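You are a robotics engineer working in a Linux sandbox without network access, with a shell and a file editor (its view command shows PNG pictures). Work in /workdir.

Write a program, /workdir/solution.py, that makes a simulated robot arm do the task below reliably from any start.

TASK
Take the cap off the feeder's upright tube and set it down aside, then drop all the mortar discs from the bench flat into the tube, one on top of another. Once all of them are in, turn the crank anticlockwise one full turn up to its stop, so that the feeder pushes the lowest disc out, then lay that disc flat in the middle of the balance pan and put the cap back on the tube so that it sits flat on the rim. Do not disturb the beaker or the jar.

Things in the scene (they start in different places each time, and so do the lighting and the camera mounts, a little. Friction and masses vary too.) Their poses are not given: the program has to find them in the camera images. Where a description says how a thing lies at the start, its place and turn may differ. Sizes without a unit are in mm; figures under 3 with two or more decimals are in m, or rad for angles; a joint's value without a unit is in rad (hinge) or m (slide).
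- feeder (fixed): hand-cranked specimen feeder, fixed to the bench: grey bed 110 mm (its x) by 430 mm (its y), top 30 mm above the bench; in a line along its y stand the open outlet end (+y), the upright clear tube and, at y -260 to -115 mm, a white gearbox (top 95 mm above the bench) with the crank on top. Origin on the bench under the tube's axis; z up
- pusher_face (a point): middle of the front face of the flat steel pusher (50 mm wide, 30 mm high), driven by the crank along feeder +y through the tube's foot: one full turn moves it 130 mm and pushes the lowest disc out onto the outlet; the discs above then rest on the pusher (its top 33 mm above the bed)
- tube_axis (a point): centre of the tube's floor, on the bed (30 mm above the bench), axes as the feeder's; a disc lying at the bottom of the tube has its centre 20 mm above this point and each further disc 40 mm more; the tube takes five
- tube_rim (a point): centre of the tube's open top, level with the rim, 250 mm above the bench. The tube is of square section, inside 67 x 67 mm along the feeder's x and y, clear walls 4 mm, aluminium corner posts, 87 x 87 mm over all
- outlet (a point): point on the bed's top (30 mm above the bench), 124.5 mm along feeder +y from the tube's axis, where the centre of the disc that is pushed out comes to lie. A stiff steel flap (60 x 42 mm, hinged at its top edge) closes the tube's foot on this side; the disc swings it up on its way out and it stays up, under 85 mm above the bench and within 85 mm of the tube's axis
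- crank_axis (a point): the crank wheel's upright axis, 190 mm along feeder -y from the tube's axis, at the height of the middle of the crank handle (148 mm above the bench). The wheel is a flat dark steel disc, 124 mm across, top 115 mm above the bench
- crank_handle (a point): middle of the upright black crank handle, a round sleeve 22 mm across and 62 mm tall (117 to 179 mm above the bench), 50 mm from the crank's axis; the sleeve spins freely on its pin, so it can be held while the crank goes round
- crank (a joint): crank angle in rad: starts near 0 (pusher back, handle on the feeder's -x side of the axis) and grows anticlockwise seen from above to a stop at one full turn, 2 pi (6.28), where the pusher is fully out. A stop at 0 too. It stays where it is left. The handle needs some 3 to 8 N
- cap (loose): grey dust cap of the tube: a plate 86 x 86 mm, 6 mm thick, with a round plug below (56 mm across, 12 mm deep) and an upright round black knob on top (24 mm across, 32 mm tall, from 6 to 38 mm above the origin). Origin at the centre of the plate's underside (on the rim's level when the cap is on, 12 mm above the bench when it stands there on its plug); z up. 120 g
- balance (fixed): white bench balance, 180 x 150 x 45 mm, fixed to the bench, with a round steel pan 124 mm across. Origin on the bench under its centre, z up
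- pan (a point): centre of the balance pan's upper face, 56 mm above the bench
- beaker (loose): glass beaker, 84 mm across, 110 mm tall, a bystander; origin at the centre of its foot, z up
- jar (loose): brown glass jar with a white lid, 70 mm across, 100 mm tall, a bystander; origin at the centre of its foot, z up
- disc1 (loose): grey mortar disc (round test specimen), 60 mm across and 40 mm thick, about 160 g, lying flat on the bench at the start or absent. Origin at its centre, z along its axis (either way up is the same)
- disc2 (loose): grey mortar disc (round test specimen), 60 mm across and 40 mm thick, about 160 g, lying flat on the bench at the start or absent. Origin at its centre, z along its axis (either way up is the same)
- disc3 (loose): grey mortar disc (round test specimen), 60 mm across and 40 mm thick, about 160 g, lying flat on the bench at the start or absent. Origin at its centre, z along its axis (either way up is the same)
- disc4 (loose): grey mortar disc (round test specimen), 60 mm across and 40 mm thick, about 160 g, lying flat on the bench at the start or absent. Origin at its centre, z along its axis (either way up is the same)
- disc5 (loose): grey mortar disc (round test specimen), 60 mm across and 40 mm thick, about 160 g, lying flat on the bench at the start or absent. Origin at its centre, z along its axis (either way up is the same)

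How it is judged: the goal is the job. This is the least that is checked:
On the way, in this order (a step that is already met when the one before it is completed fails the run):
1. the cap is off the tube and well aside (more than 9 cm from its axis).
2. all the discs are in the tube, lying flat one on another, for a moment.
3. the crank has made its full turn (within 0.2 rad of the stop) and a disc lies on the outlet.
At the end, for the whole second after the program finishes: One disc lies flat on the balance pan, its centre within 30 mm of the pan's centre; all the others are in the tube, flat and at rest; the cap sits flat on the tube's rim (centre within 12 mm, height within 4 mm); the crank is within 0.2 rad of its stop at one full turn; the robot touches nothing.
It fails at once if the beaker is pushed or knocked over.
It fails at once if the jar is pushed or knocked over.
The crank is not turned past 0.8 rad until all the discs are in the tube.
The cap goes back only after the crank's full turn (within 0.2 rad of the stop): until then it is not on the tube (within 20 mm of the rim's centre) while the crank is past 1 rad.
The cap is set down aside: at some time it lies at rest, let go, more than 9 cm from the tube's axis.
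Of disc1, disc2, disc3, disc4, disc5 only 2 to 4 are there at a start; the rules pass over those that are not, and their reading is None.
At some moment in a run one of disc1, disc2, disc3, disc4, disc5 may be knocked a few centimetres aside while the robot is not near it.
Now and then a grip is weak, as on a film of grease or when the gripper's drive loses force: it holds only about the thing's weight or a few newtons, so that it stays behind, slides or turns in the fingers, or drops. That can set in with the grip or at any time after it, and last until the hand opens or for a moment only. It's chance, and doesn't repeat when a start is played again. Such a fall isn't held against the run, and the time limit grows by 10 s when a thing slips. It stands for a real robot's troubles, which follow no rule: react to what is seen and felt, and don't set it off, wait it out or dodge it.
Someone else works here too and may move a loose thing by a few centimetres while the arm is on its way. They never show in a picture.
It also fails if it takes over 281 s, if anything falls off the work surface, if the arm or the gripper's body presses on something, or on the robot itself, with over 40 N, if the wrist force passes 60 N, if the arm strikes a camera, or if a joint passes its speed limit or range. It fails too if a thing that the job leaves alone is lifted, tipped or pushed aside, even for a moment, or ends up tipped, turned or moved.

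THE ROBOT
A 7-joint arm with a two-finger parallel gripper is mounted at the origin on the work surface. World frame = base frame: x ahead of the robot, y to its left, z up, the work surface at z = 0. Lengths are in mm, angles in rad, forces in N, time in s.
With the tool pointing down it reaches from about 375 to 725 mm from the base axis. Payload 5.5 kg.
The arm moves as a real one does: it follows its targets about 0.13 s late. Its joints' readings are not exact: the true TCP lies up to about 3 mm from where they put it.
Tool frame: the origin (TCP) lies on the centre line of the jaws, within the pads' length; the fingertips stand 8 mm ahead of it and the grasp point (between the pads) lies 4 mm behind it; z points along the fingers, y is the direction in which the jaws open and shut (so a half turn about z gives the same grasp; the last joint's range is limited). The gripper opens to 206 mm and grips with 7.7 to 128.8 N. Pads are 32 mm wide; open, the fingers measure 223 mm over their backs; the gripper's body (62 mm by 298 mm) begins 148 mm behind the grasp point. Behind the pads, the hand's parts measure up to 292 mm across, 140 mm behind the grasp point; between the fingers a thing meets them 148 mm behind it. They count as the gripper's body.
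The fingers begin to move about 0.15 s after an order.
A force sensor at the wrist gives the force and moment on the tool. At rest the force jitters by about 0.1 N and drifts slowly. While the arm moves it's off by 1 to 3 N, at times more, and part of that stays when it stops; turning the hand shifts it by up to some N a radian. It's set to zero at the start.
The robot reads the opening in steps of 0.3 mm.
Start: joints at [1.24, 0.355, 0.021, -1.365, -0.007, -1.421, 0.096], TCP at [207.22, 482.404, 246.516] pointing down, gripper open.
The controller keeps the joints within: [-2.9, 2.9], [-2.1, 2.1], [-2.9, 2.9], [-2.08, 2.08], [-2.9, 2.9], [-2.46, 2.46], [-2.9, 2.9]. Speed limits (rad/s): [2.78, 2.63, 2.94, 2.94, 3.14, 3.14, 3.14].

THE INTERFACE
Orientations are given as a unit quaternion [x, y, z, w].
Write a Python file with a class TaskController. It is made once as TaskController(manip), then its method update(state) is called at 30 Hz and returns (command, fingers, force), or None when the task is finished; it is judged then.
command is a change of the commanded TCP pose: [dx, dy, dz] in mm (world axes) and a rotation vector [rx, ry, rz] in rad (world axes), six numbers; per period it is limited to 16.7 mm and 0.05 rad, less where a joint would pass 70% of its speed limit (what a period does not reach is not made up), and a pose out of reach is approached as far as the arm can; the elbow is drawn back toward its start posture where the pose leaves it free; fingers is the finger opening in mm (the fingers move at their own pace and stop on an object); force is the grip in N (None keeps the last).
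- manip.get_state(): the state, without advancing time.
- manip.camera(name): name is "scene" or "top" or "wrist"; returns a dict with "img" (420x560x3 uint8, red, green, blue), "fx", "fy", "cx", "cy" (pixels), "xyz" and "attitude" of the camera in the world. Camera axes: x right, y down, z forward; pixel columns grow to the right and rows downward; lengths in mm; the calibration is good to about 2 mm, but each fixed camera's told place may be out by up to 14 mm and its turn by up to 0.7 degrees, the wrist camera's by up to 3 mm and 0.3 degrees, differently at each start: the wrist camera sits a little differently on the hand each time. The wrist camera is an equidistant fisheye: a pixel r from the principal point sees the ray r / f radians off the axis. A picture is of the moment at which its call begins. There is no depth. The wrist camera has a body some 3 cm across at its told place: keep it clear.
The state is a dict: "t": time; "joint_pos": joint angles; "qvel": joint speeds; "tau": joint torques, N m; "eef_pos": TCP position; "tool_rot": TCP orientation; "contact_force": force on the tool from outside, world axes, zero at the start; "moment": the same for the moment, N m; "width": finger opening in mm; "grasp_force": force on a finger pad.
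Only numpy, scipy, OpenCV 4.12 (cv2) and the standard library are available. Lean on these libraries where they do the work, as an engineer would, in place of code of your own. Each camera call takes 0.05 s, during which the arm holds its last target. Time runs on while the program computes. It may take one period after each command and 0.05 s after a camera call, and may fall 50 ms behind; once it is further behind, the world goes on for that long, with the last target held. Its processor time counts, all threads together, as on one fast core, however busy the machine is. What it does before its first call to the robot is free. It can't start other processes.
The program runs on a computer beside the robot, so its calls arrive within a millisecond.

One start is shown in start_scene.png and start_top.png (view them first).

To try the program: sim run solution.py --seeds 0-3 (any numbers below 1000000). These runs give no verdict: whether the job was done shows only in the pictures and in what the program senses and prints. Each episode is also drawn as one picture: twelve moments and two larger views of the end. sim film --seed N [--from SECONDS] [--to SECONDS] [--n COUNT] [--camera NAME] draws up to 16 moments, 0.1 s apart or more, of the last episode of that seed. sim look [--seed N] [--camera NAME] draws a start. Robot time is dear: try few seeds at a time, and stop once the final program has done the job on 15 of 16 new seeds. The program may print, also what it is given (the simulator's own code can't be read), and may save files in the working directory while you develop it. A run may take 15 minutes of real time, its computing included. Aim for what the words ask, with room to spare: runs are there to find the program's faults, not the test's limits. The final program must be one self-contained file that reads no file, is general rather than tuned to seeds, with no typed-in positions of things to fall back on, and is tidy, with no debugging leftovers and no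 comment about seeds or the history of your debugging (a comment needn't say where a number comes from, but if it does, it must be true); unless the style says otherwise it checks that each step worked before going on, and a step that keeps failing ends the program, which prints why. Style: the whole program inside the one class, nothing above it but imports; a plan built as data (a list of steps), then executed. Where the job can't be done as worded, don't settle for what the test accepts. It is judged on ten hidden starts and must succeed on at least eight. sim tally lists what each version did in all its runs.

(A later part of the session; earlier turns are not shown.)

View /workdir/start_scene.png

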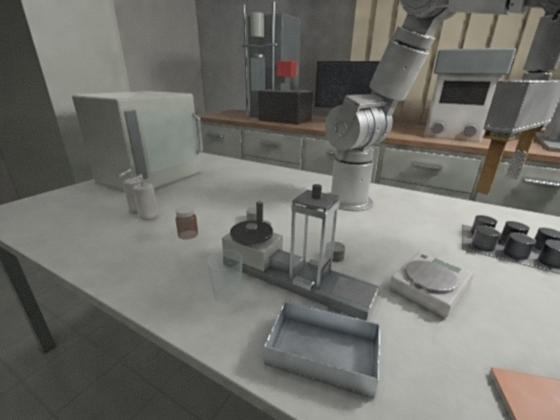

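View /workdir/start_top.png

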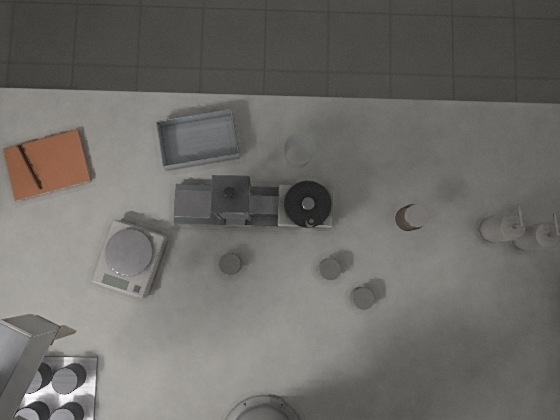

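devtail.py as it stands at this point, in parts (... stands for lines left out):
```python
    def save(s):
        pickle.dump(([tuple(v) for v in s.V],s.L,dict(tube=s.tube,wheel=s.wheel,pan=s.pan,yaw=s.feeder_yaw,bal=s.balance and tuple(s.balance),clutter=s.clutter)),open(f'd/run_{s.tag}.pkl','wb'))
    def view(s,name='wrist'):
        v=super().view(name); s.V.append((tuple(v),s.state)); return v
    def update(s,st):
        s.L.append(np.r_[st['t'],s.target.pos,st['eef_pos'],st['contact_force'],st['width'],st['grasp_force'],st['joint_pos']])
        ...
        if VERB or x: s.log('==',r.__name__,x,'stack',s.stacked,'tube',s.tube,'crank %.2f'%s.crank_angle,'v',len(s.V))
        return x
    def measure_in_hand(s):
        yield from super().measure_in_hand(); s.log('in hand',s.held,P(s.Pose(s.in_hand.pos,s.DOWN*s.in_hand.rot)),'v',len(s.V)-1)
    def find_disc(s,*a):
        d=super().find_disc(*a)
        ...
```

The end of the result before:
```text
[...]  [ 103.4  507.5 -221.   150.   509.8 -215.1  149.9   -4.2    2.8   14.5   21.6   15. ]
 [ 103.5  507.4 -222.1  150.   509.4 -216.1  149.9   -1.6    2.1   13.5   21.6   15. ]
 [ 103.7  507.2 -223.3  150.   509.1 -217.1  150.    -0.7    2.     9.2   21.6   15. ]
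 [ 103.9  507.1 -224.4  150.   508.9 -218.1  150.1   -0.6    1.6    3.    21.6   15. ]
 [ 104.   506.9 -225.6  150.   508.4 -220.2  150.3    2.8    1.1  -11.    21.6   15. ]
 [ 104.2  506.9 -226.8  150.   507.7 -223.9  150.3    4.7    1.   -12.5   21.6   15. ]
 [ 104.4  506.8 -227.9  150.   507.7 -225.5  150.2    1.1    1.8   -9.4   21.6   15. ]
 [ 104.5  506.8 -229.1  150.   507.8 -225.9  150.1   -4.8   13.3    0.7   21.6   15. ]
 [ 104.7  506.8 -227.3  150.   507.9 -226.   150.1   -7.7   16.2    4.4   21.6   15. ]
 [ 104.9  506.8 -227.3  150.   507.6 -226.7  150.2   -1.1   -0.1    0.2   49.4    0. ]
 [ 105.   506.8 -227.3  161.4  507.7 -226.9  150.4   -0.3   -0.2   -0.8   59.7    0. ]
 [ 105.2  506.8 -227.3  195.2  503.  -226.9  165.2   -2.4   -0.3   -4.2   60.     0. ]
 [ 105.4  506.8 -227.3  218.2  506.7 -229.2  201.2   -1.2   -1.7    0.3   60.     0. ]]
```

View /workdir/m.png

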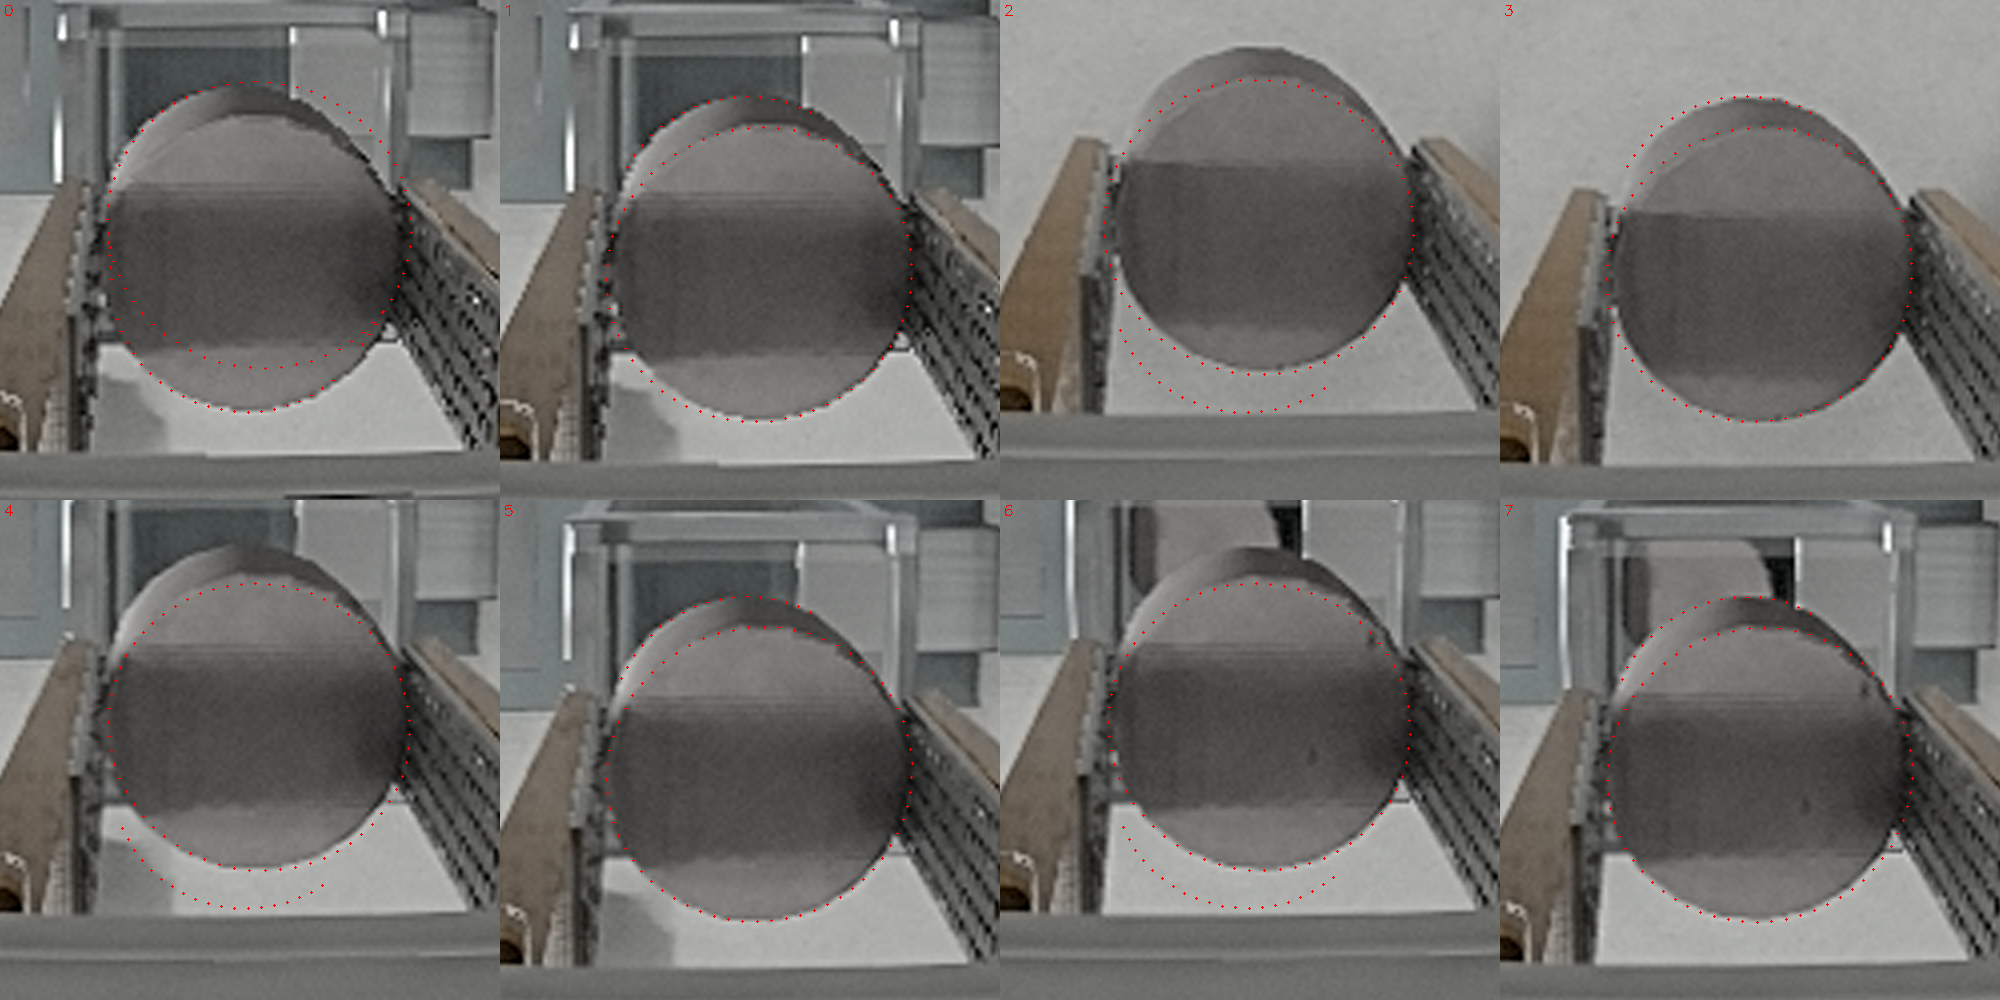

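```bash
cd /workdir; cat > edit1.py <<'EOF'
import re
t=open('solution.py').read()
def setm(name,new):
    """replace method `name` (with any decorator) by text"""
    global t
    m=re.search(r'(    @staticmethod\n)?    def '+name+r'\(.*?(?=\n    (?:def |@staticmethod|# -----)|\Z)',t,re.S)
    assert m,name
    t=t[:m.start()]+(new.strip('\n')+'\n' if new else '')+t[m.end()+(0 if new else 1):]
def rep(a,b,n=1):
    global t
    assert t.count(a)>=1,a
    t=t.replace(a,b)
def save(): open('solution.py','w').write(t)
EOF
cat > e.py <<'EOF'
exec(open('edit1.py').read())
rep("    MAX_LEAN = 0.95\n","    ASKEW, MAX_LEAN = 0.09, 0.98        # a thing tilted more in the hand is set down and gripped anew\n")
setm('__init__','''
    def __init__(self, manip):
        self.manip = manip
        self.state = manip.get_state()
        self.target = self.start_pose = self.hand()
        self.opening = self.approach_opening = self.state["width"]
        self.grip_force = self.GRIP_FORCE
        self.camera_mount = self.target.rot.inv().apply(self.view().eye - self.target.pos)
        self.held = None                # "disc", "cap" or "handle"
        self.held_width = 0.0
        self.in_hand = None             # pose of the held thing in the tool frame
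        self.jaw_line = 0.0             # tool y at which the wrist camera sees a gripped thing
        self.first_top = None           # the top camera's picture of the start
        self.top_shift = np.zeros(2)    # from where the top camera sees a thing to where it is
        self.tube = self.wheel = self.pan = self.balance = self.cap = None
        self.feeder_yaw = self.crank_angle = 0.0
        self.discs = []                 # poses of the discs outside the tube; the last is next
        self.stacked = 0
        self.clutter = np.zeros((0, 2))
        self.script = self.run()
''')
setm('survey','''
    def survey(self):
        """Lays out the bench from the top camera, then ties that to the wrist camera."""
        yield from self.move(self.start_pose)
        top = self.first_top = self.view("top")
        self.find_feeder(top)
        self.find_balance(top)
        self.discs = self.find_flat_discs(top, self.WORK_CENTRE, self.WORK_HALF)
        self.clutter = self.find_clutter(top)

        yield from self.rise(self.HIGH_Z)
        yield from self.camera_over((self.tube + self.wheel) / 2, self.HIGH_Z + 20, 200)
        view = self.view()
        wheel = self.find_wheel(view, 50)
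        shift = self.top_shift = wheel - self.wheel
        self.wheel, self.pan, self.clutter = wheel, self.pan + shift, self.clutter + shift
        self.balance = self.shifted(self.balance, shift)
        self.discs = [self.shifted(disc, shift) for disc in self.discs]
        self.set_tube(self.tube + shift)
        self.cap = self.find_cap(view, self.tube, 25)
        self.require(self.cap and self.cap.pos[2] > self.RIM_Z - 15, "no cap on the tube")
        self.set_tube(self.cap.pos[:2])
        yield from self.scan_bench()
        self.require(self.discs, "no discs on the bench")
''')
setm('set_cap_aside','''
    def set_cap_aside(self):
        yield from self.look_for_cap()
        yield from self.pick("cap", self.feeder_yaw)
        yield from self.lay_aside()
''')
setm('look_into_tube','''
    def look_into_tube(self):
        """Measures the rim, and the number of discs from the apparent size of the top one."""
        yield from self.camera_over(self.tube, self.HIGH_Z)
        view = self.view()
        score, rim = self.locate(view, self.rim_outline, self.upright(self.tube, self.RIM_Z), 10,
                                 (5, 5, 5, 0, 0, 0.03))
        self.require(score > 0.5, "the tube's rim is not seen")
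        self.set_tube(rim.pos[:2])
        levels = self.BED_Z + self.DISC_THICKNESS * (np.arange(5) + 0.5)
        score, top = self.best(self.locate(view, self.disc_outline, self.upright(self.tube, z), 6,
                                           (5, 5, 15, 0, 0, 0)) for z in levels)
        if score < 0.65:
            self.stacked = 0
        else:
            misses = np.abs(levels - top.pos[2])
            self.require(misses.min() < 14, "a disc is stuck in the tube")
            self.stacked = int(misses.argmin()) + 1
''')
setm('load_disc','''
    def load_disc(self):
        """Holds a disc by its upper half, lowers the other half into the tube and lets go."""
        yield from self.fetch("disc", self.feeder_yaw)
        over_tube = self.upright(self.tube, self.RIM_Z + 50)
        yield from self.carry_to(over_tube)
        yield from self.move(self.hand_for(self.at_height(over_tube, self.RIM_Z + 26)), 100)
        yield from self.settle(0.6)
        self.require(not (yield from self.feel_down(self.RIM_Z + 14, 14)), "the disc met the rim")
        yield from self.let_go()
        yield from self.rise(self.HIGH_Z)
''')
rep('''        self.opening = 60.0
        yield from self.look_at_crank()
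        angle = self.crank_angle
''','''        yield from self.look_at_crank()
        angle = self.crank_angle
        self.opening = 60.0
''')
rep('''        self.opening = 60.0
        self.held = None
        yield from self.tick(self.hand_on_crank(angle - 0.04))
''','''        self.open_fingers()
        yield from self.tick(self.hand_on_crank(angle - 0.04), guarded=False)
''')
setm('weigh_disc','''
    def weigh_disc(self):
        yield from self.fetch("disc", self.feeder_yaw + np.pi / 2)
        on_pan = self.upright(self.pan, self.PAN_Z + self.DISC_THICKNESS / 2, self.angles(self.target.rot)[0])
        yield from self.carry_to(self.raised(on_pan, 30))
        yield from self.set_down(on_pan)
''')
setm('put_cap_back','''
    def put_cap_back(self):
        yield from self.fetch("cap", self.feeder_yaw)
        seated = self.upright(self.tube, self.RIM_Z)
        yield from self.carry_to(self.raised(seated, 40))
        yield from self.set_down(seated, self.PLUG_DEPTH + 6)
''')
rep('''            step("lay the disc on the pan"''','''            step("measure the pan", self.look_at_pan, None, 3),
            step("find the disc pushed out", self.look_at_outlet, None, 3),
            step("lay the disc on the pan"''')
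setm('crank_is_at_stop','''
    def crank_is_at_stop(self):
        yield from self.look_at_crank()
        self.require(self.crank_angle > 2 * np.pi - 0.08, f"the crank is at {self.crank_angle:.2f} rad")
''')
setm('disc_is_on_pan','''
    def disc_is_on_pan(self):
        yield from self.look_for_disc()
        disc = self.discs[-1]
        self.require(np.linalg.norm(disc.pos[:2] - self.pan) < 12 and self.tilt(disc.rot) < 0.15,
                     "the disc is not flat in the middle of the pan")
''')
setm('camera_over','''
    def camera_over(self, place, height, opening=130.0):
        """Brings the wrist camera straight over a place, or as near as the arm reaches."""
        rot = self.pointing_down(self.feeder_yaw)
        xy = place - rot.apply(self.camera_mount)[:2]
        xy = xy * np.clip(np.hypot(*xy), self.NEAR_REACH - 45, self.FAR_REACH - 60) / np.hypot(*xy)
        yield from self.rise(self.safe_height(xy))
        self.opening = opening
        yield from self.travel(self.Pose(np.r_[xy, max(height, self.safe_height(xy, xy))], rot))
        yield from self.settle(2.0)
''')
setm('scan_bench','''
    def scan_bench(self):
        """Notes the discs that the wrist camera sees between the robot and the feeder."""
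        yield from self.camera_over(self.on_feeder(-120, -50), self.HIGH_Z + 20, 200)
        self.note_discs(self.find_flat_discs(self.view(), self.WORK_CENTRE, self.WORK_HALF))
''')
setm('look_at_crank','''
    def look_at_crank(self):
        """Measures the wheel, and the crank's angle on the turn nearest to where it was left."""
        yield from self.camera_over(self.wheel, self.HANDLE_TOP_Z + 60)
        view = self.view()
        self.wheel = self.find_wheel(view, 12)
        peaks = self.match(view, self.handle_outline, self.upright(self.wheel, self.HANDLE_TOP_Z), 60, 0.75)
        score, handle = self.best(self.fit(view, self.handle_outline, pose, (3, 3, 0, 0, 0, 0)) for _, pose in peaks
                                  if abs(np.linalg.norm(pose.pos[:2] - self.wheel) - self.CRANK_RADIUS) < 4)
        self.require(score > 0.45, "the crank handle is not seen")
        x, y = handle.pos[:2] - self.wheel
        self.crank_angle += self.wrap(np.arctan2(y, x) - self.feeder_yaw - np.pi - self.crank_angle)
''')
setm('look_at_pan','''
    def look_at_pan(self):
        yield from self.camera_over(self.pan, 230)
        score, pan = self.locate(self.view(), self.plate_outline, self.upright(self.pan, self.PAN_Z), 35,
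                                 (5, 5, 8, 0, 0, 0))
        self.require(score > 0.45, "the pan is not seen")
        self.balance = self.shifted(self.balance, pan.pos[:2] - self.pan)
        self.pan = pan.pos[:2]

    def look_at_outlet(self):
        self.discs = [self.upright(self.on_feeder(0, self.OUTLET_Y), self.BED_Z + self.DISC_THICKNESS / 2)]
        yield from self.look_for_disc()
''')
setm('look_for_cap','''
    def look_for_cap(self):
        self.cap, _ = yield from self.search("cap", self.find_cap, self.cap, self.discs)

    def look_for_disc(self):
        """Finds the next disc, and with it any that have come to lie near it."""
        last = self.discs[-1] if self.discs else None
        disc, view = yield from self.search("disc", self.find_disc, last, [self.cap, *self.discs[:-1]])
        self.discs = self.discs[:-1]
        if view:
            self.note_discs(self.find_flat_discs(view, disc.pos[:2], 160))
        self.note_discs([disc])

    def search(self, kind, find, last, others):
        """Looks around a thing's last known pose, then wherever the top camera shows something new."""
        if last:
            found = yield from self.look_around(find, last.pos[:2])
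            if found:
                return found
        yield from self.travel(self.start_pose)
        for place in self.find_new_things(self.view("top"), others)[:4]:
            found = yield from self.look_around(find, place)
            if found:
                return found
        raise self.Setback(f"the {kind} is not found")

    def look_around(self, find, place):
        """(pose, view) of a thing near a place, seen from straight above it, or None."""
        for reach in (110, 40):
            yield from self.camera_over(place, 240)
            view = self.view()
            thing = find(view, place, reach)
            if not thing:
                return None
            if np.linalg.norm(thing.pos[:2] - place) < 45:
                break
            place = thing.pos[:2]
        return thing, view
''')
rep('''        if view:
            self.note_discs(self.find_flat_discs(view, disc.pos[:2], 160))
        self.note_discs([disc])''','''        self.note_discs([*self.find_flat_discs(view, disc.pos[:2], 160), disc])''')
setm('listed','');setm('changed_places','')
t=re.sub(r'    def look_for_disc\(self\):\n        """Finds the next disc from above.*?(?=    def measure_in_hand)','',t,flags=re.S)
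setm('measure_in_hand','''
    def measure_in_hand(self):
        """Fits the held thing's outline to learn how it sits between the fingers; False if unseen."""
        yield from self.settle(2.0)
        view, hand = self.view(), self.hand()
        outline = self.disc_outline if self.held == "disc" else self.cap_outline
        expected = self.compose(hand, self.in_hand)
        pitches = [Rotation.from_rotvec(hand.rot.apply([0, pitch, 0])) for pitch in np.arange(-0.75, 0.76, 0.15)]
        spread = (5, 5, 6, 0.005, 0.1, 0.05)
        score, seen = self.fit(view, outline, self.match(view, outline, expected, 5, 0.75)[0][1], spread, hand.rot)
        slipped = self.best(self.match(view, outline, self.raised(expected, -drop), 14, 0.75, pitches)[0]
                            for drop in (0, 6, 12))[1]
        score, seen = self.best([(score + 0.1, seen), self.fit(view, outline, slipped, spread, hand.rot)])
        if score < 0.45:
            return False
        self.in_hand = self.relative(hand, seen)
        if abs(self.pitch_in_hand()) < self.ASKEW:
            self.jaw_line = float(np.clip(self.in_hand.pos[1], -5, 5))
        return True
''')
setm('pick_disc','''
    def fetch(self, kind, yaw):
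        """Ends with the thing upright in the hand; one that lies or is gripped askew is righted first."""
        for _ in range(3):
            yield from self.look_for_disc() if kind == "disc" else self.look_for_cap()
            yield from self.pick(kind, yaw)
            if abs(self.pitch_in_hand()) < self.ASKEW:
                return
            yield from self.lay_aside()
        raise self.Setback(f"the {kind} cannot be gripped upright")
''')
setm('pick_cap','')
setm('pick','''
    def pick(self, kind, yaw):
        """Comes down on the cap or the next disc, looking again from just above it."""
        thing, find = (self.discs[-1], self.find_disc) if kind == "disc" else (self.cap, self.find_cap)
        for _ in range(3):
            hand, opening = self.choose_grasp(kind, thing, yaw)
            self.opening = self.approach_opening = opening
            yield from self.travel(self.backed_off(hand, 36 + 20 * np.sin(self.tilt(thing.rot))))
            yield from self.settle(2.0)
            seen = find(self.view(), thing.pos[:2], 50)
            self.require(seen, f"the {kind} is not under the hand")
            moved, turned = seen.pos - thing.pos, self.tilt(thing.rot.inv() * seen.rot)
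            thing = seen
            self.remember(kind, thing)
            if np.linalg.norm(moved) < 10 and turned < 0.25:
                break
            yield from self.rise(thing.pos[2] + 110)
        else:
            raise self.Setback(f"the {kind} keeps moving")
        hand = self.Pose(hand.pos + moved, hand.rot)
        yield from self.move(self.backed_off(hand, 30), 80)
        yield from self.move(hand, 80)
        yield from self.settle(1.0)
        yield from self.grip(kind, 2 * self.DISC_RADIUS if kind == "disc" else self.KNOB_WIDTH, self.GRIP_FORCE)
        self.in_hand = self.relative(hand, thing)
        yield from self.move(self.raised(hand, 25), 120)
''')
setm('choose_grasp','''
    def choose_grasp(self, kind, thing, yaw):
        """The hand pose and opening with room around the hand, upright and near a yaw if possible."""
        axis = thing.rot.apply(self.UP)
        axis, tilt = axis * np.sign(axis[2] + 1e-9), self.tilt(thing.rot)
        if tilt > 0.15:     # the jaws close along the level diameter
            headings = np.arctan2(axis[1], axis[0]) + np.array([0, np.pi])
            leans = [0, 0.25, -0.25] + [tilt, -tilt] * int(tilt < 0.7)
        elif kind == "cap":
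            headings, leans = self.spin(thing.rot) + np.arange(4) * np.pi / 2, [0, 0.12, -0.12, 0.24, -0.24]
        else:
            headings, leans = yaw + np.arange(24) * np.pi / 12, [0, 0.12, -0.12, 0.24, -0.24]
        width = 2 * self.DISC_RADIUS if kind == "disc" else self.KNOB_WIDTH
        obstacles = self.obstacles(thing)
        obstacles = obstacles[np.linalg.norm(obstacles[:, :2] - thing.pos[:2], axis=1) < 300]
        options = []
        for heading, lean in itertools.product(headings, leans):
            rot = Rotation.from_euler("ZY", [heading, lean]) * self.DOWN
            askew = np.arccos(np.clip(-rot.apply(self.UP) @ axis, -1, 1))
            if kind == "cap":
                pos = thing.pos + self.CAP_GRIP_Z * axis
            else:
                pos = thing.pos - rot.apply([0, 0, self.DISC_GRIP_Z if askew < 0.3 else 0])
            hand = self.Pose(pos - rot.apply([0, self.jaw_line, 0]), rot)
            if self.within_reach(hand):
                cost = 2 * abs(self.wrap(heading - yaw)) + 3 * abs(lean) + 7 * (askew > self.ASKEW) + 8 * askew
                options += [(cost - margin / 7, hand, width + margin) for margin in (28, 14)]
        best, choice = -np.inf, None
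        for cost, hand, opening in sorted(options, key=lambda option: option[0]):
            if 16 - cost <= best:
                break
            room = self.clearance(hand, opening, obstacles)
            if room > 1 and min(room, 16) - cost > best:
                best, choice = min(room, 16) - cost, (hand, opening)
        self.require(choice, f"no way to grip the {kind}")
        return choice

    def carry_to(self, pose):
        """Brings the held thing to a pose, and makes sure that it still sits upright in the hand."""
        yield from self.travel(self.hand_for(pose))
        self.require((yield from self.measure_in_hand()), f"the {self.held} is not seen in the hand")
        self.require(abs(self.pitch_in_hand()) < self.ASKEW, f"the {self.held} has turned in the hand")
''')
setm('lay_aside','''
    def lay_aside(self):
        """Sets the held thing down flat on a free part of the bench."""
        yield from self.travel(self.hand_for(self.raised(self.free_spot(), 40)))
        yield from self.measure_in_hand()
        spot = self.free_spot()
        yield from self.travel(self.hand_for(self.raised(spot, 30)))
        yield from self.set_down(spot)
''')
setm('set_down','''
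    def set_down(self, goal, creep=8.0):
        """Lowers the held thing, the last bit by feel, until it rests at the goal, and lets go."""
        hand = self.hand_for(goal)
        yield from self.move(self.raised(hand, creep + 12), 120)
        yield from self.settle(1.0)
        yield from self.move(self.raised(hand, creep), 40)
        yield from self.feel_down(hand.pos[2] - 8, self.TOUCH_SPEED)
        if creep > self.PLUG_DEPTH:
            self.require(self.hand().pos[2] - hand.pos[2] < 7, "the cap's plug met the rim")
        yield from self.let_go()
        yield from self.rise(hand.pos[2] + 55)
''')
setm('free_hand','''
    def free_hand(self):
        """After a setback: puts down what is still held, and comes clear."""
        if self.held in ("disc", "cap"):
            try:
                yield from self.move(self.raised(self.target, 10), 60, guarded=False)
                yield from self.lay_aside()
                return
            except self.Setback as setback:
                print(f"While freeing the hand: {setback}")
        yield from self.let_go()
        rise = np.clip(self.HIGH_Z + 20 - self.target.pos[2], 0, 60)
        yield from self.move(self.raised(self.target, rise), 120, guarded=False)
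''')
rep('''        self.opening, self.grip_force = 0.0, force
''','''        self.approach_opening, self.opening, self.grip_force = self.opening, 0.0, force
''')
rep("self.opening = self.approach_opening = opening","self.opening = opening")
setm('let_go','''
    def open_fingers(self):
        """Orders the fingers open, and notes that what they held comes to rest below."""
        if self.held in ("disc", "cap"):
            place = self.compose(self.hand(), self.in_hand).pos[:2]
            self.remember(self.held, self.resting(self.held, place))
        if self.opening == 0:
            self.opening = self.approach_opening
        self.held = None

    def let_go(self):
        self.open_fingers()
        for _ in range(45):
            yield from self.tick(self.target, guarded=False)
            if self.state["width"] > self.opening - 6:
                break
''')
setm('forget_disc_near','''
    def note_discs(self, discs):
        for disc in discs:
            self.forget_discs_near(disc.pos[:2])
            self.discs.append(disc)

    def forget_discs_near(self, place):
        self.discs = [disc for disc in self.discs if np.linalg.norm(disc.pos[:2] - place) > 52]
''')
setm('tube_holds','''
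    def tube_holds(self, count):
        before = self.stacked
        yield from self.look_into_tube()
        if self.stacked > before:
            self.discs = self.discs[:-1]
        self.require(self.stacked >= count, f"the tube holds {self.stacked} discs, not {count}")
''')
setm('hand_for','''
    def pitch_in_hand(self):
        """How far the held thing's axis is turned about the jaws' line."""
        x, _, z = self.in_hand.rot.apply(self.UP)
        return np.arctan(x / (-z or 1e-9))

    def hand_for(self, goal):
        """The hand pose that puts the held thing at the goal, as upright as the hand can lean."""
        pitch = self.pitch_in_hand()
        lean = np.clip(pitch, -self.MAX_LEAN, self.MAX_LEAN) if abs(pitch) > self.ASKEW else 0.0
        pitched = Rotation.from_euler("y", lean)
        yaw, lift = goal.rot.as_euler("ZYX")[0], 0.0
        if self.held == "cap":
            yaw -= self.spin(self.DOWN * pitched * self.in_hand.rot)
        elif lean:
            left = abs(pitch - lean)
            lift = self.DISC_RADIUS * np.sin(left) + self.DISC_THICKNESS / 2 * (np.cos(left) - 1)
        rot = self.pointing_down(yaw) * pitched
        return self.Pose(goal.pos + lift * self.UP - rot.apply(self.in_hand.pos), rot)
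''')
rep('''            if self.held == "handle":
                self.held, self.opening = None, 60.0
''','''            if self.held == "handle":
                self.open_fingers()
''')
rep('''            kind, self.held = self.held, None
            self.opening = self.held_width + 24
            if kind != "handle":
                self.remember(kind, self.compose(self.hand(), self.in_hand))
''','''            kind = self.held
            self.open_fingers()
''')
setm('travel','''
    def travel(self, goal):
        """Up, across with the hand upright, and down."""
        if np.linalg.norm(goal.pos[:2] - self.target.pos[:2]) > 15 or (goal.rot * self.target.rot.inv()).magnitude() > 0.2:
            height = max(self.safe_height(goal.pos[:2]), goal.pos[2])
            yield from self.rise(height)
            if self.tilt(self.target.rot) > 0.05:
                yield from self.move(self.Pose(self.target.pos, self.pointing_down(self.angles(self.target.rot)[0])))
            yield from self.move(self.Pose(np.r_[goal.pos[:2], height], self.pointing_down(self.angles(goal.rot)[0])))
            if height > goal.pos[2] + 1:
                yield from self.settle(6.0)
        yield from self.move(goal)

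    def safe_height(self, end, start=None):
        """The TCP height at which the fingers, their load and the hand's body clear a way."""
        start = self.target.pos[:2] if start is None else start
        obstacles = self.obstacles()
        bulge = np.linalg.norm(end - start) ** 2 / (8 * self.NEAR_REACH)
        distance = cKDTree(np.linspace(start, end, 30)).query(obstacles[:, :2])[0] - bulge
        return max(np.max(obstacles[distance < 125, 2], initial=60) + (62 if self.held else 30),
                   np.max(obstacles[distance < 190, 2], initial=0) - 115)

    def within_reach(self, hand):
        wrist = self.backed_off(hand, 400).pos
        twist = self.wrap(self.angles(hand.rot)[0] - np.arctan2(wrist[1], wrist[0]))
        return self.NEAR_REACH < np.hypot(*wrist[:2]) < self.FAR_REACH and abs(twist) < 2.3
''')
setm('obstacles','''
    def slab(self, pose, xs, ys, z, radius=np.inf):
        """Points over a rectangle of a thing's own frame, cut round at a radius."""
        x, y = np.meshgrid(*[np.linspace(low, high, int((high - low) / 8) + 2) for low, high in (xs, ys)])
        return pose.pos + pose.rot.apply(np.dstack([x, y, 0 * x + z])[np.hypot(x, y) <= radius])

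    def fixtures(self):
        """Points on top of the feeder and the balance."""
        feeder = self.upright(self.tube, 0)
        return np.vstack([
            self.slab(feeder, (-55, 55), (-260, 170), self.BED_Z),
            self.slab(feeder, (-55, 55), (-260, -115), self.GEARBOX_Z),
            self.slab(feeder, (-25, 25), (-115, -35), self.PUSHER_Z),
            self.slab(feeder, (-30, 30), (35, 85), 85),
            *[self.slab(feeder, (-44, 44), (-44, 44), z) for z in (80, 160, self.RIM_Z)],
            self.slab(self.upright(self.wheel, 0), (-62, 62), (-62, 62), self.WHEEL_Z, 63),
            self.slab(self.upright(self.handle_at(self.crank_angle), 0), (-11, 11), (-11, 11), self.HANDLE_TOP_Z + 3),
            self.slab(self.balance, (-90, 90), (-75, 75), 0),
            self.slab(self.upright(self.pan, 0), (-62, 62), (-62, 62), self.PAN_Z, 63)])

    def obstacles(self, without=None):
        """Points on top of everything on the bench, except the given thing and the held one."""
        parts = [self.fixtures(), np.c_[self.clutter, np.full(len(self.clutter), 110.0)]]
        for disc in self.discs[:-1] if self.held == "disc" else self.discs:
            if disc is not without:
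                parts += [self.slab(disc, (-30, 30), (-30, 30), z, 32) for z in (-20, 20)]
        if self.cap and self.cap is not without and self.held != "cap":
            parts += [self.slab(self.cap, (-43, 43), (-43, 43), 6), self.slab(self.cap, (-12, 12), (-12, 12), 38)]
        return np.vstack(parts)

    def floor_at(self, place):
        """The height at which a thing comes to rest that falls on a place."""
        x, y, _ = self.relative(self.upright(self.tube, 0), self.upright(place, 0)).pos
        u, v, _ = self.relative(self.balance, self.upright(place, 0)).pos
        floors = [(max(abs(x), abs(y)) < 44, self.RIM_Z),
                  (np.linalg.norm(place - self.wheel) < 62, self.WHEEL_Z),
                  (abs(x) < 55 and -260 < y < -115, self.GEARBOX_Z),
                  (abs(x) < 25 and -115 < y < 0, self.PUSHER_Z),
                  (abs(x) < 55 and -260 < y < 170, self.BED_Z),
                  (np.linalg.norm(place - self.pan) < 62, self.PAN_Z),
                  (abs(u) < 90 and abs(v) < 75, self.BALANCE_Z)]
        return next((z for inside, z in floors if inside), 0.0)

    def floors_near(self, place, reach):
        steps = np.linspace(-reach, reach, 9)
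        return sorted({self.floor_at(place + offset) for offset in itertools.product(steps, steps)})

    def rest_height(self, kind, floor):
        if kind == "disc":
            return floor + self.DISC_THICKNESS / 2
        return floor if floor == self.RIM_Z else floor + self.PLUG_DEPTH

    def resting(self, kind, place, yaw=None):
        return self.upright(place, self.rest_height(kind, self.floor_at(place)), yaw)

    def handle_at(self, angle):
        return self.wheel + self.CRANK_RADIUS * self.direction(self.feeder_yaw + np.pi + angle)
''')
rep("    CRANK_Y, OUTLET_Y","    PUSHER_Z, GEARBOX_Z = 63.0, 95.0\n    CRANK_Y, OUTLET_Y")
rep('''        xy = self.wheel + self.CRANK_RADIUS * self.direction(self.feeder_yaw + np.pi + angle)
        return self.Pose(np.r_[xy, self.HANDLE''','''        return self.Pose(np.r_[self.handle_at(angle), self.HANDLE''')
setm('free_spot','''
    def free_spot(self):
        """A pose for the held thing on the open bench, with room for the hand that puts it there."""
        obstacles = self.obstacles()
        spots = np.array([radius * self.direction(bearing) for radius in np.arange(self.NEAR_REACH + 55, 640, 20)
                          for bearing in np.arange(-1.0, 1.0, 0.04)])
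        room = cKDTree(obstacles[:, :2]).query(spots)[0]
        merit = np.minimum(room, 120) - 0.1 * np.linalg.norm(spots - self.target.pos[:2], axis=1)
        for index in np.argsort(-merit)[:60]:
            for turn in (0, 1, -1, 2, -2, 3, -3) if room[index] > 65 else ():
                spot = self.resting(self.held, spots[index], self.feeder_yaw + turn * np.pi / 4)
                hand = self.hand_for(spot)
                if self.within_reach(hand) and self.clearance(hand, self.approach_opening, obstacles) > 30:
                    return spot
        raise self.Setback("no free place on the bench")
''')
setm('find_flat_discs','''
    def find_flat_discs(self, view, centre, half):
        """All discs that lie flat on the open bench: round, grey and darker than it."""
        fixed = cKDTree(self.fixtures()[:, :2])
        bench = self.colour(view, np.r_[centre, 0], np.min(half))
        top_face = lambda eye: self.ring(self.DISC_RADIUS, 0)
        discs = []
        for score, face in self.match(view, top_face, self.upright(centre, self.DISC_THICKNESS), half, 2.0):
            place = face.pos[:2]
            if (score > 0.42 and 0.4 < np.mean(self.colour(view, face.pos, 18) / bench) < 0.93
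                    and not self.shows_brown(view, face.pos, 36) and fixed.query(place)[0] > 20
                    and self.NEAR_REACH - 100 < np.hypot(*place) < self.FAR_REACH
                    and all(np.linalg.norm(place - disc.pos[:2]) > 52 for disc in discs)):
                score, disc = self.match(view, self.disc_outline, self.resting("disc", place), 6, 1.5)[0]
                if score > 0.52:
                    discs.append(disc)
        return discs

    def shows_brown(self, view, centre, half):
        """True if the jar, or a finger, shows around a place."""
        patch = self.plan_view(view, centre, half, 2.0)[0].astype(float)
        return np.mean(patch[..., 0] > 1.25 * patch[..., 2] + 4) > 0.03
''')
setm('obstacles_fixed','')
setm('find_clutter','''
    def find_clutter(self, top):
        """Places where the top picture shows edges that belong to none of the known things."""
        strength, grid = self.edge_map(top)
        points = grid[::2, ::2][strength[::2, ::2] > 0.55]
        known = np.vstack([self.fixtures(), *[self.slab(disc, (-30, 30), (-30, 30), 0, 32) for disc in self.discs]])
        return points[cKDTree(known[:, :2]).query(points)[0] > 60]

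    def find_new_things(self, top, known):
        """Places where the top picture has edges that it had not at the start, the clearest first."""
        strength, grid = self.edge_map(top)
        before = cv2.dilate(self.edge_map(self.first_top)[0], np.ones((2, 2)))
        new = cv2.blur(np.maximum(strength - before - 0.2, 0), (23, 23))
        peaks = (new == maximum_filter(new, 31)) & (new > 0.015)
        places = grid[peaks][np.argsort(-new[peaks])] + self.top_shift
        return [place for place in places if np.hypot(*place) < self.FAR_REACH + 30
                and np.linalg.norm(place - self.start_pose.pos[:2]) > 120
                and all(np.linalg.norm(place - thing.pos[:2]) > 50 for thing in known)]

    def edge_map(self, top):
        image, grid = self.plan_view(top, np.r_[self.WORK_CENTRE, 50], self.WORK_HALF, 3.0)
        return np.linalg.norm(self.edge_field(image), axis=2), grid
''')
setm('find_wheel','''
    def find_wheel(self, view, reach):
        score, wheel = self.locate(view, self.plate_outline, self.upright(self.wheel, self.WHEEL_Z), reach,
                                   (5, 5, 5, 0, 0, 0))
        self.require(score > 0.5, "the crank wheel is not seen")
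        return wheel.pos[:2]
''')
setm('find_cap','''
    def find_cap(self, view, place, reach):
        """The cap near a place: a black knob with the square plate under it, upright or leaning."""
        spins = [Rotation.from_euler("z", yaw) for yaw in np.arange(-np.pi / 4, np.pi / 4, 0.06)]
        knobs = []
        for floor in self.floors_near(place, reach):
            guess = self.upright(place, self.rest_height("cap", floor) + 38)
            knobs += [(score, self.raised(knob, -38)) for score, knob in
                      self.match(view, lambda eye: self.ring(12, 0), guess, reach, 1.0)[:8]
                      if score > 0.4 and self.colour(view, knob.pos, 7).mean() < 85]
        caps = [cap for _, cap in sorted(knobs, key=lambda knob: -knob[0])[:8]]
        _, cap = self.best(self.match(view, self.cap_outline, cap, 6, 1.0, spins)[0] for cap in caps)
        if not cap:
            return None
        level = self.fit(view, self.cap_outline, cap, (5, 5, 0, 0, 0, 0.1))
        free = self.fit(view, self.cap_outline, cap, (5, 5, 8, 0.1, 0.1, 0.1))
        if max(level[0], free[0]) < 0.55:
            leans = [lean * spin for lean in self.leans((0.15, 0.3, 0.45), 12) for spin in spins[::2]]
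            _, cap = self.best(self.match(view, self.cap_outline, self.raised(cap, 8), 22, 1.5, leans)[0] for cap in caps[:3])
            free = self.best([free, self.fit(view, self.cap_outline, cap, (5, 5, 12, 0.1, 0.1, 0.1))])
        score, cap = self.best([(level[0] + 0.06, level[1]), free])
        return cap if score > 0.5 else None
''')
setm('find_disc','''
    def find_disc(self, view, place, reach):
        """The disc near a place: flat if it can be, else on its side or leaning on something."""
        def candidates(rise, turns, step):
            found = []
            for floor in self.floors_near(place, reach):
                peaks = self.match(view, self.disc_outline, self.upright(place, floor + rise), reach, step, turns)
                found += [(score - np.linalg.norm(pose.pos[:2] - place) / 1000, pose) for score, pose in peaks[:6]
                          if self.floor_at(pose.pos[:2]) == floor and self.could_be_disc(view, pose)]
            return [pose for _, pose in sorted(found, key=lambda item: -item[0])[:3]]

        flat = self.best(self.locate(view, self.disc_outline, pose, 5, (5, 5, 0, 0, 0, 0))
                         for pose in candidates(20, [Rotation.identity()], 1.0))
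        if flat[0] > 0.68:
            return flat[1]
        lying, leaning = self.leans([np.pi / 2], 24)[:12], self.leans((0.4, 0.75, 1.1), 16)
        fits = [(flat[0] + 0.08, flat[1])]
        for pose in candidates(30, lying, 1.5) + candidates(34, leaning, 1.5):
            _, pose = self.match(view, self.disc_outline, pose, 6, 1.0, lying + leaning)[0]
            fits.append(self.fit(view, self.disc_outline, pose, (5, 5, 4, 0.15, 0.15, 0.15)))
        score, disc = self.best(fits)
        return disc if score > 0.56 else None

    def could_be_disc(self, view, pose):
        """Rules out the jar, the cap, the dark wheel and the stack in the tube."""
        place = pose.pos[:2]
        return (not self.shows_brown(view, pose.pos + 20 * self.UP, 18)
                and self.colour(view, pose.pos + 20 * self.UP, 14).mean() > 55
                and np.linalg.norm(place - self.cap.pos[:2]) + abs(pose.pos[2] - self.cap.pos[2]) > 35
                and (np.linalg.norm(place - self.tube) > 60 or pose.pos[2] > self.RIM_Z))

    def leans(self, tilts, count):
        return [Rotation.from_rotvec(tilt * np.r_[self.direction(2 * np.pi * i / count), 0])
                for tilt in tilts for i in range(count)]
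''')
t=re.sub(r'    def floor_at\(self, place\):\n        if np.linalg.norm\(place - self.pan\) < 62:.*?(?=    # -----)','',t,flags=re.S)
rep('''        scores = []
        for cells, weights in shapes:''','''        scores, usual = [], np.mean([len(cells) for cells, _ in shapes])
        for cells, weights in shapes:''')
rep('''            scores.append(cv2.matchTemplate(field, template, cv2.TM_CCORR))
''','''            # Above the score of chance, a turn that shows more outline explains more.
            scores.append(0.3 + (cv2.matchTemplate(field, template, cv2.TM_CCORR) - 0.3) * len(cells) / usual)
''')
rep("Pulls an outline onto the nearest edges; None if too little of it finds an edge.","Pulls an outline onto the nearest edges; returns (score, pose).")
rep('''            if found.mean() < 0.35:
                return None
''','''            if found.sum() < 10:
                break
''')
rep('''                pixels = self.project(view, pose.pos + pose.rot.apply(own[found]))
                return np.r_[np.sum((pixels - edges) * normals[found], axis=1), 0.5 * x]

            x = least_squares(misfit, x, loss="cauchy", f_scale=0.4, max_nfev=12).x
        return moved(x)
''','''                pixels = self.project(view, pose.pos + pose.rot.apply(own[found]))
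                gaps = np.sum((pixels - edges) * normals[found], axis=1) / 0.4
                return np.r_[np.sign(gaps) * np.sqrt(np.log1p(gaps ** 2)), x]    # Cauchy loss on the gaps only

            x = least_squares(misfit, x, max_nfev=10).x
        pose = moved(x)
        return self.match(view, outline, pose, 1, np.linalg.norm(pose.pos - view.eye) / view.focal[0] * 0.8)[0][0], pose
''')
setm('locate','''
    def locate(self, view, outline, guess, reach, spread):
        return self.fit(view, outline, self.match(view, outline, guess, reach, 1.0)[0][1], spread)

    @staticmethod
    def best(scored):
        return max(scored, key=lambda item: item[0], default=(0.0, None))
''')
setm('yaw_of_hand','''
    def spin(self, rot):
        """The yaw of a square thing, to within a quarter turn."""
        return self.wrap(4 * rot.as_euler("ZYX")[0]) / 4
''')
rep("yaw = (self.feeder_yaw or 0.0) if yaw is None else yaw","yaw = self.feeder_yaw if yaw is None else yaw")
rep('''    def shifted(self''','''    def relative(self, outer, pose):
        return self.Pose(outer.rot.inv().apply(pose.pos - outer.pos), outer.rot.inv() * pose.rot)

    def shifted(self''')
save()
EOF
python3 e.py; python3 - <<'E'
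t=open('/workdir/devtail.py').read()
t=t.replace("yield from super().measure_in_hand(); s.log(","r=yield from super().measure_in_hand(); s.log(r,'pitch %.1f'%np.degrees(s.pitch_in_hand()),").replace("s.DOWN*s.in_hand.rot)),'v',len(s.V)-1)","s.DOWN*s.in_hand.rot))[:3],'v',len(s.V)-1); return r")
t=t.replace("v=super().view(name); s.V","v=super().view(name); s.V")
open('/workdir/devtail.py','w').write(t)
t=open('/workdir/off.py').read()
t=t.replace("class M:\n","class M:\n    c=dict(img=None,xyz=[0,0,0],attitude=[0,0,0,1],fx=1,fy=1,cx=0,cy=0)\n")
open('/workdir/off.py','w').write(t)
E
cat > t6.py <<'E'
from off import *
t,VV,L=load('2277850')
t.cap=t.upright([358,-237],12)
def spy(name):
    f=getattr(t,name)
    def g(*a,**k):
        r=f(*a,**k); print('    fit %.2f'%r[0],P(r[1])); return r
    setattr(t,name,g)
spy('fit')
def run(g):
    try: list(g)
    except t.Setback as e: print('SB',e)
t.settle=t.camera_over=lambda *a:iter(())
def use(i):
    v,t.state=VV[i]; t.view=lambda *a:v; t.t0=time.process_time(); return v
for i in (16,17,23,29,35,51,8,58):
    use(i); t.held='cap' if i in (8,58) else 'disc'; t.in_hand=t.Pose(np.array([0,0,24. if t.held=='cap' else 10]),t.DOWN); run(t.measure_in_hand()); print(i,t.in_hand.pos,t.pitch_in_hand(),time.process_time()-t.t0)
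t.held=None
for i in (12,25,31,37): use(i); run(t.look_into_tube()); print(i,t.tube,t.stacked,time.process_time()-t.t0)
for i,p,r in [(14,(450,-56),110),(15,(450,-56),50),(27,(417,64),110),(28,(417,64),50),(45,(587,82),110),(50,(587,82),50),(54,(470,387),110),(12,(576,-40),110),(10,(358,-237),110),(44,(556,-230),110),(47,(470,387),110)]:
    v=use(i); print('disc',i,P(t.find_disc(v,np.array(p,float),r)),time.process_time()-t.t0)
for i,p,r in [(2,(576,-40),25),(6,(576,-40),110),(7,(576,-40),50),(10,(358,-237),110),(57,(358,-237),50),(60,(576,-40),110),(12,(576,-40),110),(44,(556,-230),110)]:
    v=use(i); print('cap',i,P(t.find_cap(v,np.array(p,float),r)),time.process_time()-t.t0)
for i in (41,44): use(i); run(t.look_at_crank()); print(t.crank_angle)
E
python3 t6.py
```

```text
    fit 0.67 [575.02 -39.74 298.6   -5.81   0.51  -0.04]
    fit 0.67 [575.02 -39.74 298.6   -5.81   0.51  -0.04]
16 [-0.56  0.51 10.93] 0.006669544569639015 0.18481404600000007
    fit 0.71 [ 328.75 -411.75   62.19  -29.89  -32.19   10.25]
    fit 0.72 [ 328.78 -411.74   62.09  -29.88  -32.2    10.24]
17 [-0.92  0.68 11.68] 0.006077406141305612 0.17402329800000005
    fit 0.70 [576.55 -38.67 300.62  -5.92   0.12  -0.02]
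    fit 0.70 [576.55 -38.67 300.62  -5.92   0.12  -0.02]
23 [ 0.09  0.6  10.34] 0.0027307866488199455 0.17334358599999988
    fit 0.67 [575.06 -39.45 299.03  -5.72   0.24   0.11]
    fit 0.67 [575.   -39.45 298.89  -5.74   0.3    0.13]
29 [-0.71  0.59 11.66] 0.004288259988133937 0.1783325440000001
    fit 0.65 [577.04 -40.05 300.26  -5.77   0.17   0.08]
    fit 0.65 [577.04 -40.05 300.26  -5.77   0.17   0.08]
35 [1.38 0.43 9.58] 0.001549061744768079 0.17843319399999968
    fit 0.81 [472.76 383.6  104.43  84.17   0.66   0.09]
    fit 0.80 [472.77 383.55 104.26  84.15   0.57   0.13]
51 [-0.29  0.68 11.7 ] 0.009666230237904198 0.18298309000000001
    fit 0.73 [ 357.62 -235.67   50.6    -6.55    1.02    0.22]
    fit 0.73 [ 357.6  -235.68   50.54   -6.54    1.12    0.17]
8 [-1.46  0.97 25.32] 0.019144310778599544 0.22606544799999995
    fit 0.66 [575.44 -41.25 285.74  -6.3    1.28   0.06]
    fit 0.68 [575.44 -41.27 285.52  -6.3    1.22   0.06]
58 [-0.63  1.32 27.54] 0.023211533696467147 0.24299115700000007
    fit 0.80 [576.09 -40.72 255.17  -5.38   0.     0.  ]
    fit 0.45 [577.71 -45.01  64.52  -5.8    0.     0.  ]
    fit 0.45 [575.1  -45.83 101.66  -5.8    0.     0.  ]
    fit 0.54 [576.5  -40.47 125.37  -5.8    0.     0.  ]
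    fit 0.48 [578.95 -40.03 150.61  -5.8    0.     0.  ]
    fit 0.34 [581.27 -47.16 215.45  -5.8    0.     0.  ]
12 [576.09 -40.72] 0 0.30323030399999995
    fit 0.79 [576.01 -40.66 255.1   -5.28   0.     0.  ]
    fit 0.90 [573.64 -36.31  53.8   -5.77   0.     0.  ]
    fit 0.69 [576.36 -35.27  91.2   -5.77   0.     0.  ]
    fit 0.58 [575.88 -40.74 118.73  -5.77   0.     0.  ]
    fit 0.54 [580.89 -39.46 151.29  -5.77   0.     0.  ]
    fit 0.31 [576.08 -34.49 212.31  -5.77   0.     0.  ]
25 [576.01 -40.66] 1 0.287052992
    fit 0.82 [576.04 -40.66 255.46  -5.56   0.     0.  ]
    fit 0.86 [577.61 -39.21  98.12  -5.78   0.     0.  ]
    fit 0.84 [577.52 -39.13  99.26  -5.78   0.     0.  ]
    fit 0.84 [577.27 -39.03 102.17  -5.78   0.     0.  ]
    fit 0.57 [572.57 -38.65 159.74  -5.78   0.     0.  ]
    fit 0.42 [569.72 -42.65 205.04  -5.78   0.     0.  ]
31 [576.04 -40.66] 2 0.3006933329999999
    fit 0.81 [576.02 -40.73 255.41  -5.47   0.     0.  ]
    fit 0.39 [574.93 -42.19  60.75  -5.78   0.     0.  ]
    fit 0.83 [578.92 -38.63 131.08  -5.78   0.     0.  ]
    fit 0.84 [578.91 -38.66 131.54  -5.78   0.     0.  ]
    fit 0.58 [580.67 -39.12 153.27  -5.78   0.     0.  ]
    fit 0.42 [575.64 -44.13 202.32  -5.78   0.     0.  ]
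37 [576.02 -40.73] 3 0.2471043690000001
    fit 0.72 [450.41 -56.23  20.    -5.78   0.     0.  ]
    fit 0.36 [443.97 -95.28  20.    -5.78   0.     0.  ]
    fit 0.41 [409.19  17.03  20.    -5.78   0.     0.  ]
disc 14 [450.41 -56.23  20.    -5.78   0.     0.  ] 0.29510865
    fit 0.64 [452.13 -57.02  20.    -5.78   0.     0.  ]
    fit 0.24 [447.77 -86.81  20.    -5.78   0.     0.  ]
    fit 0.22 [446.69 -86.62  20.    -5.78   0.     0.  ]
    fit 0.49 [403.34 -49.35  26.22  44.32  53.42 111.15]
    fit 0.55 [ 456.08  -60.75   34.65 -174.92    1.84 -150.14]
    fit 0.56 [ 455.64  -61.47   32.85 -174.34    1.41 -150.24]
    fit 0.57 [454.4  -61.88  32.21  -7.89  -4.68 -29.29]
    fit 0.58 [455.53 -53.32  32.38 -17.17  -4.17   6.76]
    fit 0.58 [453.74 -52.14  31.07 -14.69   2.81   6.98]
disc 15 [452.13 -57.02  20.    -5.78   0.     0.  ] 1.1429385309999995
    fit 0.68 [416.95  64.17  20.    -5.78   0.     0.  ]
    fit 0.44 [410.18  27.46  20.    -5.78   0.     0.  ]
    fit 0.33 [414.65  45.53  20.    -5.78   0.     0.  ]
disc 27 [416.95  64.17  20.    -5.78   0.     0.  ] 0.2271327369999998
    fit 0.77 [417.36  64.59  20.    -5.78   0.     0.  ]
    fit 0.77 [417.36  64.59  20.    -5.78   0.     0.  ]
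    fit 0.21 [418.81  49.38  20.    -5.78   0.     0.  ]
disc 28 [417.36  64.59  20.    -5.78   0.     0.  ] 0.17371399499999995
    fit 0.94 [587.03  82.52  50.    -5.78   0.     0.  ]
    fit 0.94 [587.02  82.48  50.    -5.78   0.     0.  ]
    fit 0.27 [580.86  66.05  50.    -5.78   0.     0.  ]
disc 45 [587.03  82.52  50.    -5.78   0.     0.  ] 0.23981768300000006
    fit 0.82 [590.71  81.19  50.    -5.78   0.     0.  ]
    fit 0.32 [594.79  99.2   50.    -5.78   0.     0.  ]
    fit 0.30 [592.96  99.14  50.    -5.78   0.     0.  ]
disc 50 [590.71  81.19  50.    -5.78   0.     0.  ] 0.17693522500000025
    fit 0.88 [469.84 387.45  76.    -5.78   0.     0.  ]
    fit 0.36 [463.79 354.81  76.    -5.78   0.     0.  ]
    fit 0.36 [463.79 354.81  76.    -5.78   0.     0.  ]
disc 54 [469.84 387.45  76.    -5.78   0.     0.  ] 0.2290810039999993
    fit 0.39 [573.81 -49.42 270.    -5.78   0.     0.  ]
    fit 0.44 [584.37 -33.04 270.    -5.78   0.     0.  ]
    fit 0.37 [ 561.59 -125.41   83.     -5.78    0.      0.  ]
    fit 0.48 [572.93 -87.03 287.06  16.62 -48.35  59.04]
    fit 0.48 [568.21 -28.76 280.51 -14.5   -5.3  -67.72]
    fit 0.57 [ 574.86 -125.88  109.82   -2.19  -11.66   76.13]
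    fit 0.45 [584.6  -30.9  286.37  -2.69   7.58 -79.84]
    fit 0.52 [ 579.65 -128.93  102.67   11.92  -37.4   -21.61]
    fit 0.51 [ 555.78 -125.03  102.97    3.55   40.65    1.13]
disc 12 [ 574.86 -125.88  109.82   -2.19  -11.66   76.13] 2.293951678999999
    fit 0.36 [ 371.11 -260.93   20.     -5.78    0.      0.  ]
    fit 0.37 [ 339.55 -250.45   26.55   98.48   50.86  114.1 ]
    fit 0.55 [ 381.32 -227.19   28.29   64.11   72.58   68.61]
    fit 0.35 [ 369.54 -255.18   31.21   16.96  -45.29   57.07]
    fit 0.32 [ 377.76 -254.03   35.07   91.99  -52.47  -98.84]
    fit 0.41 [ 335.88 -249.86   31.22   91.15   52.99   98.55]
    fit 0.33 [ 341.96 -247.84   33.22   -4.64    1.    -12.49]
disc 10 None 1.1743723979999992
    fit 0.29 [ 568.89 -125.5    83.     -5.78    0.      0.  ]
    fit 0.51 [ 570.76 -135.67   93.25    1.08   28.97  103.52]
    fit 0.42 [ 569.57 -118.39   98.91   -8.27   -1.25  -44.92]
    fit 0.43 [ 569.17 -133.48  106.48   -5.45   25.19  -90.78]
    fit 0.51 [ 568.73 -138.07  105.28  -10.35  -23.44  102.08]
disc 44 None 1.884620302
    fit 0.30 [499.34 388.83  76.    -5.78   0.     0.  ]
    fit 0.34 [446.64 367.2   76.    -5.78   0.     0.  ]
    fit 0.34 [446.62 367.18  76.    -5.78   0.     0.  ]
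    fit 0.56 [ 397.06  393.95   74.73 -104.97   42.69 -108.88]
    fit 0.62 [411.23 341.17  72.58   5.97 -39.37  76.7 ]
    fit 0.41 [497.5  424.84  88.21   3.18  32.65  99.45]
    fit 0.35 [403.15 317.42  72.97 -18.75  26.83 -80.22]
    fit 0.30 [442.28 381.14  91.43   4.6   16.29  26.31]
    fit 0.34 [447.42 399.36  94.97  -7.98   9.9   13.19]
disc 47 [411.23 341.17  72.58   5.97 -39.37  76.7 ] 1.4804759260000004
    fit 0.80 [574.88 -42.86 250.    -6.45   0.     0.  ]
    fit 0.82 [574.89 -42.57 248.78  -6.5   -0.11  -0.1 ]
cap 2 [574.88 -42.86 250.    -6.45   0.     0.  ] 0.28815530199999984
    fit 0.75 [575.69 -41.81 250.    -6.97   0.     0.  ]
    fit 0.78 [575.64 -41.77 246.52  -6.98   0.86   0.7 ]
cap 6 [575.69 -41.81 250.    -6.97   0.     0.  ] 0.3966361039999988
    fit 0.64 [577.2  -41.78 250.    -5.43   0.     0.  ]
    fit 0.71 [575.37 -41.91 245.67  -6.89   1.1   -1.46]
cap 7 [575.37 -41.91 245.67  -6.89   1.1   -1.46] 0.40955750999999907
    fit 0.72 [ 358.46 -236.95   12.     -6.15    0.      0.  ]
    fit 0.75 [ 358.35 -236.15    7.39   -5.79    0.69    0.85]
cap 10 [ 358.46 -236.95   12.     -6.15    0.      0.  ] 0.24346329299999958
    fit 0.69 [ 360.43 -236.06   12.     -5.47    0.      0.  ]
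    fit 0.71 [ 359.83 -236.28    9.19   -5.47    1.1    -1.22]
cap 57 [ 360.43 -236.06   12.     -5.47    0.      0.  ] 0.23147122600000003
    fit 0.80 [576.33 -40.94 250.    -5.62   0.     0.  ]
    fit 0.84 [576.18 -40.76 246.72  -5.5    0.47   0.58]
cap 60 [576.33 -40.94 250.    -5.62   0.     0.  ] 0.4906249579999997
    fit 0.46 [574.81 -41.36 250.    -5.13   0.     0.  ]
    fit 0.70 [576.06 -40.69 242.25  -5.38  -1.77  -0.18]
cap 12 [576.06 -40.69 242.25  -5.38  -1.77  -0.18] 0.181606253
    fit 0.23 [ 500.96 -227.04   12.      7.38    0.      0.  ]
    fit 0.25 [ 499.48 -224.53   23.26    8.77    5.91    3.13]
    fit 0.43 [ 527.76 -227.18   90.48   42.52  -24.02  -22.46]
cap 44 None 2.6779497950000017
    fit 0.91 [ 556.73 -230.08  109.07   -5.78    0.      0.  ]
    fit 0.71 [ 507.41 -228.45  179.     -5.78    0.      0.  ]
    fit 0.22 [ 512.47 -243.14  179.     -5.78    0.      0.  ]
    fit 0.17 [ 532.88 -189.25  179.     -5.78    0.      0.  ]
    fit 0.18 [ 517.52 -258.33  179.     -5.78    0.      0.  ]
0.06764885289164324
    fit 0.94 [ 556.8  -230.24  108.28   -5.78    0.      0.  ]
    fit 0.75 [ 507.77 -226.07  179.     -5.78    0.      0.  ]
    fit 0.25 [ 516.12 -210.76  179.     -5.78    0.      0.  ]
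    fit 0.21 [ 524.24 -264.31  179.     -5.78    0.      0.  ]
    fit 0.23 [ 507.64 -240.93  179.     -5.78    0.      0.  ]
    fit 0.20 [ 527.27 -267.05  179.     -5.78    0.      0.  ]
    fit 0.20 [ 533.19 -270.89  179.     -5.78    0.      0.  ]
0.015880688775006035
```

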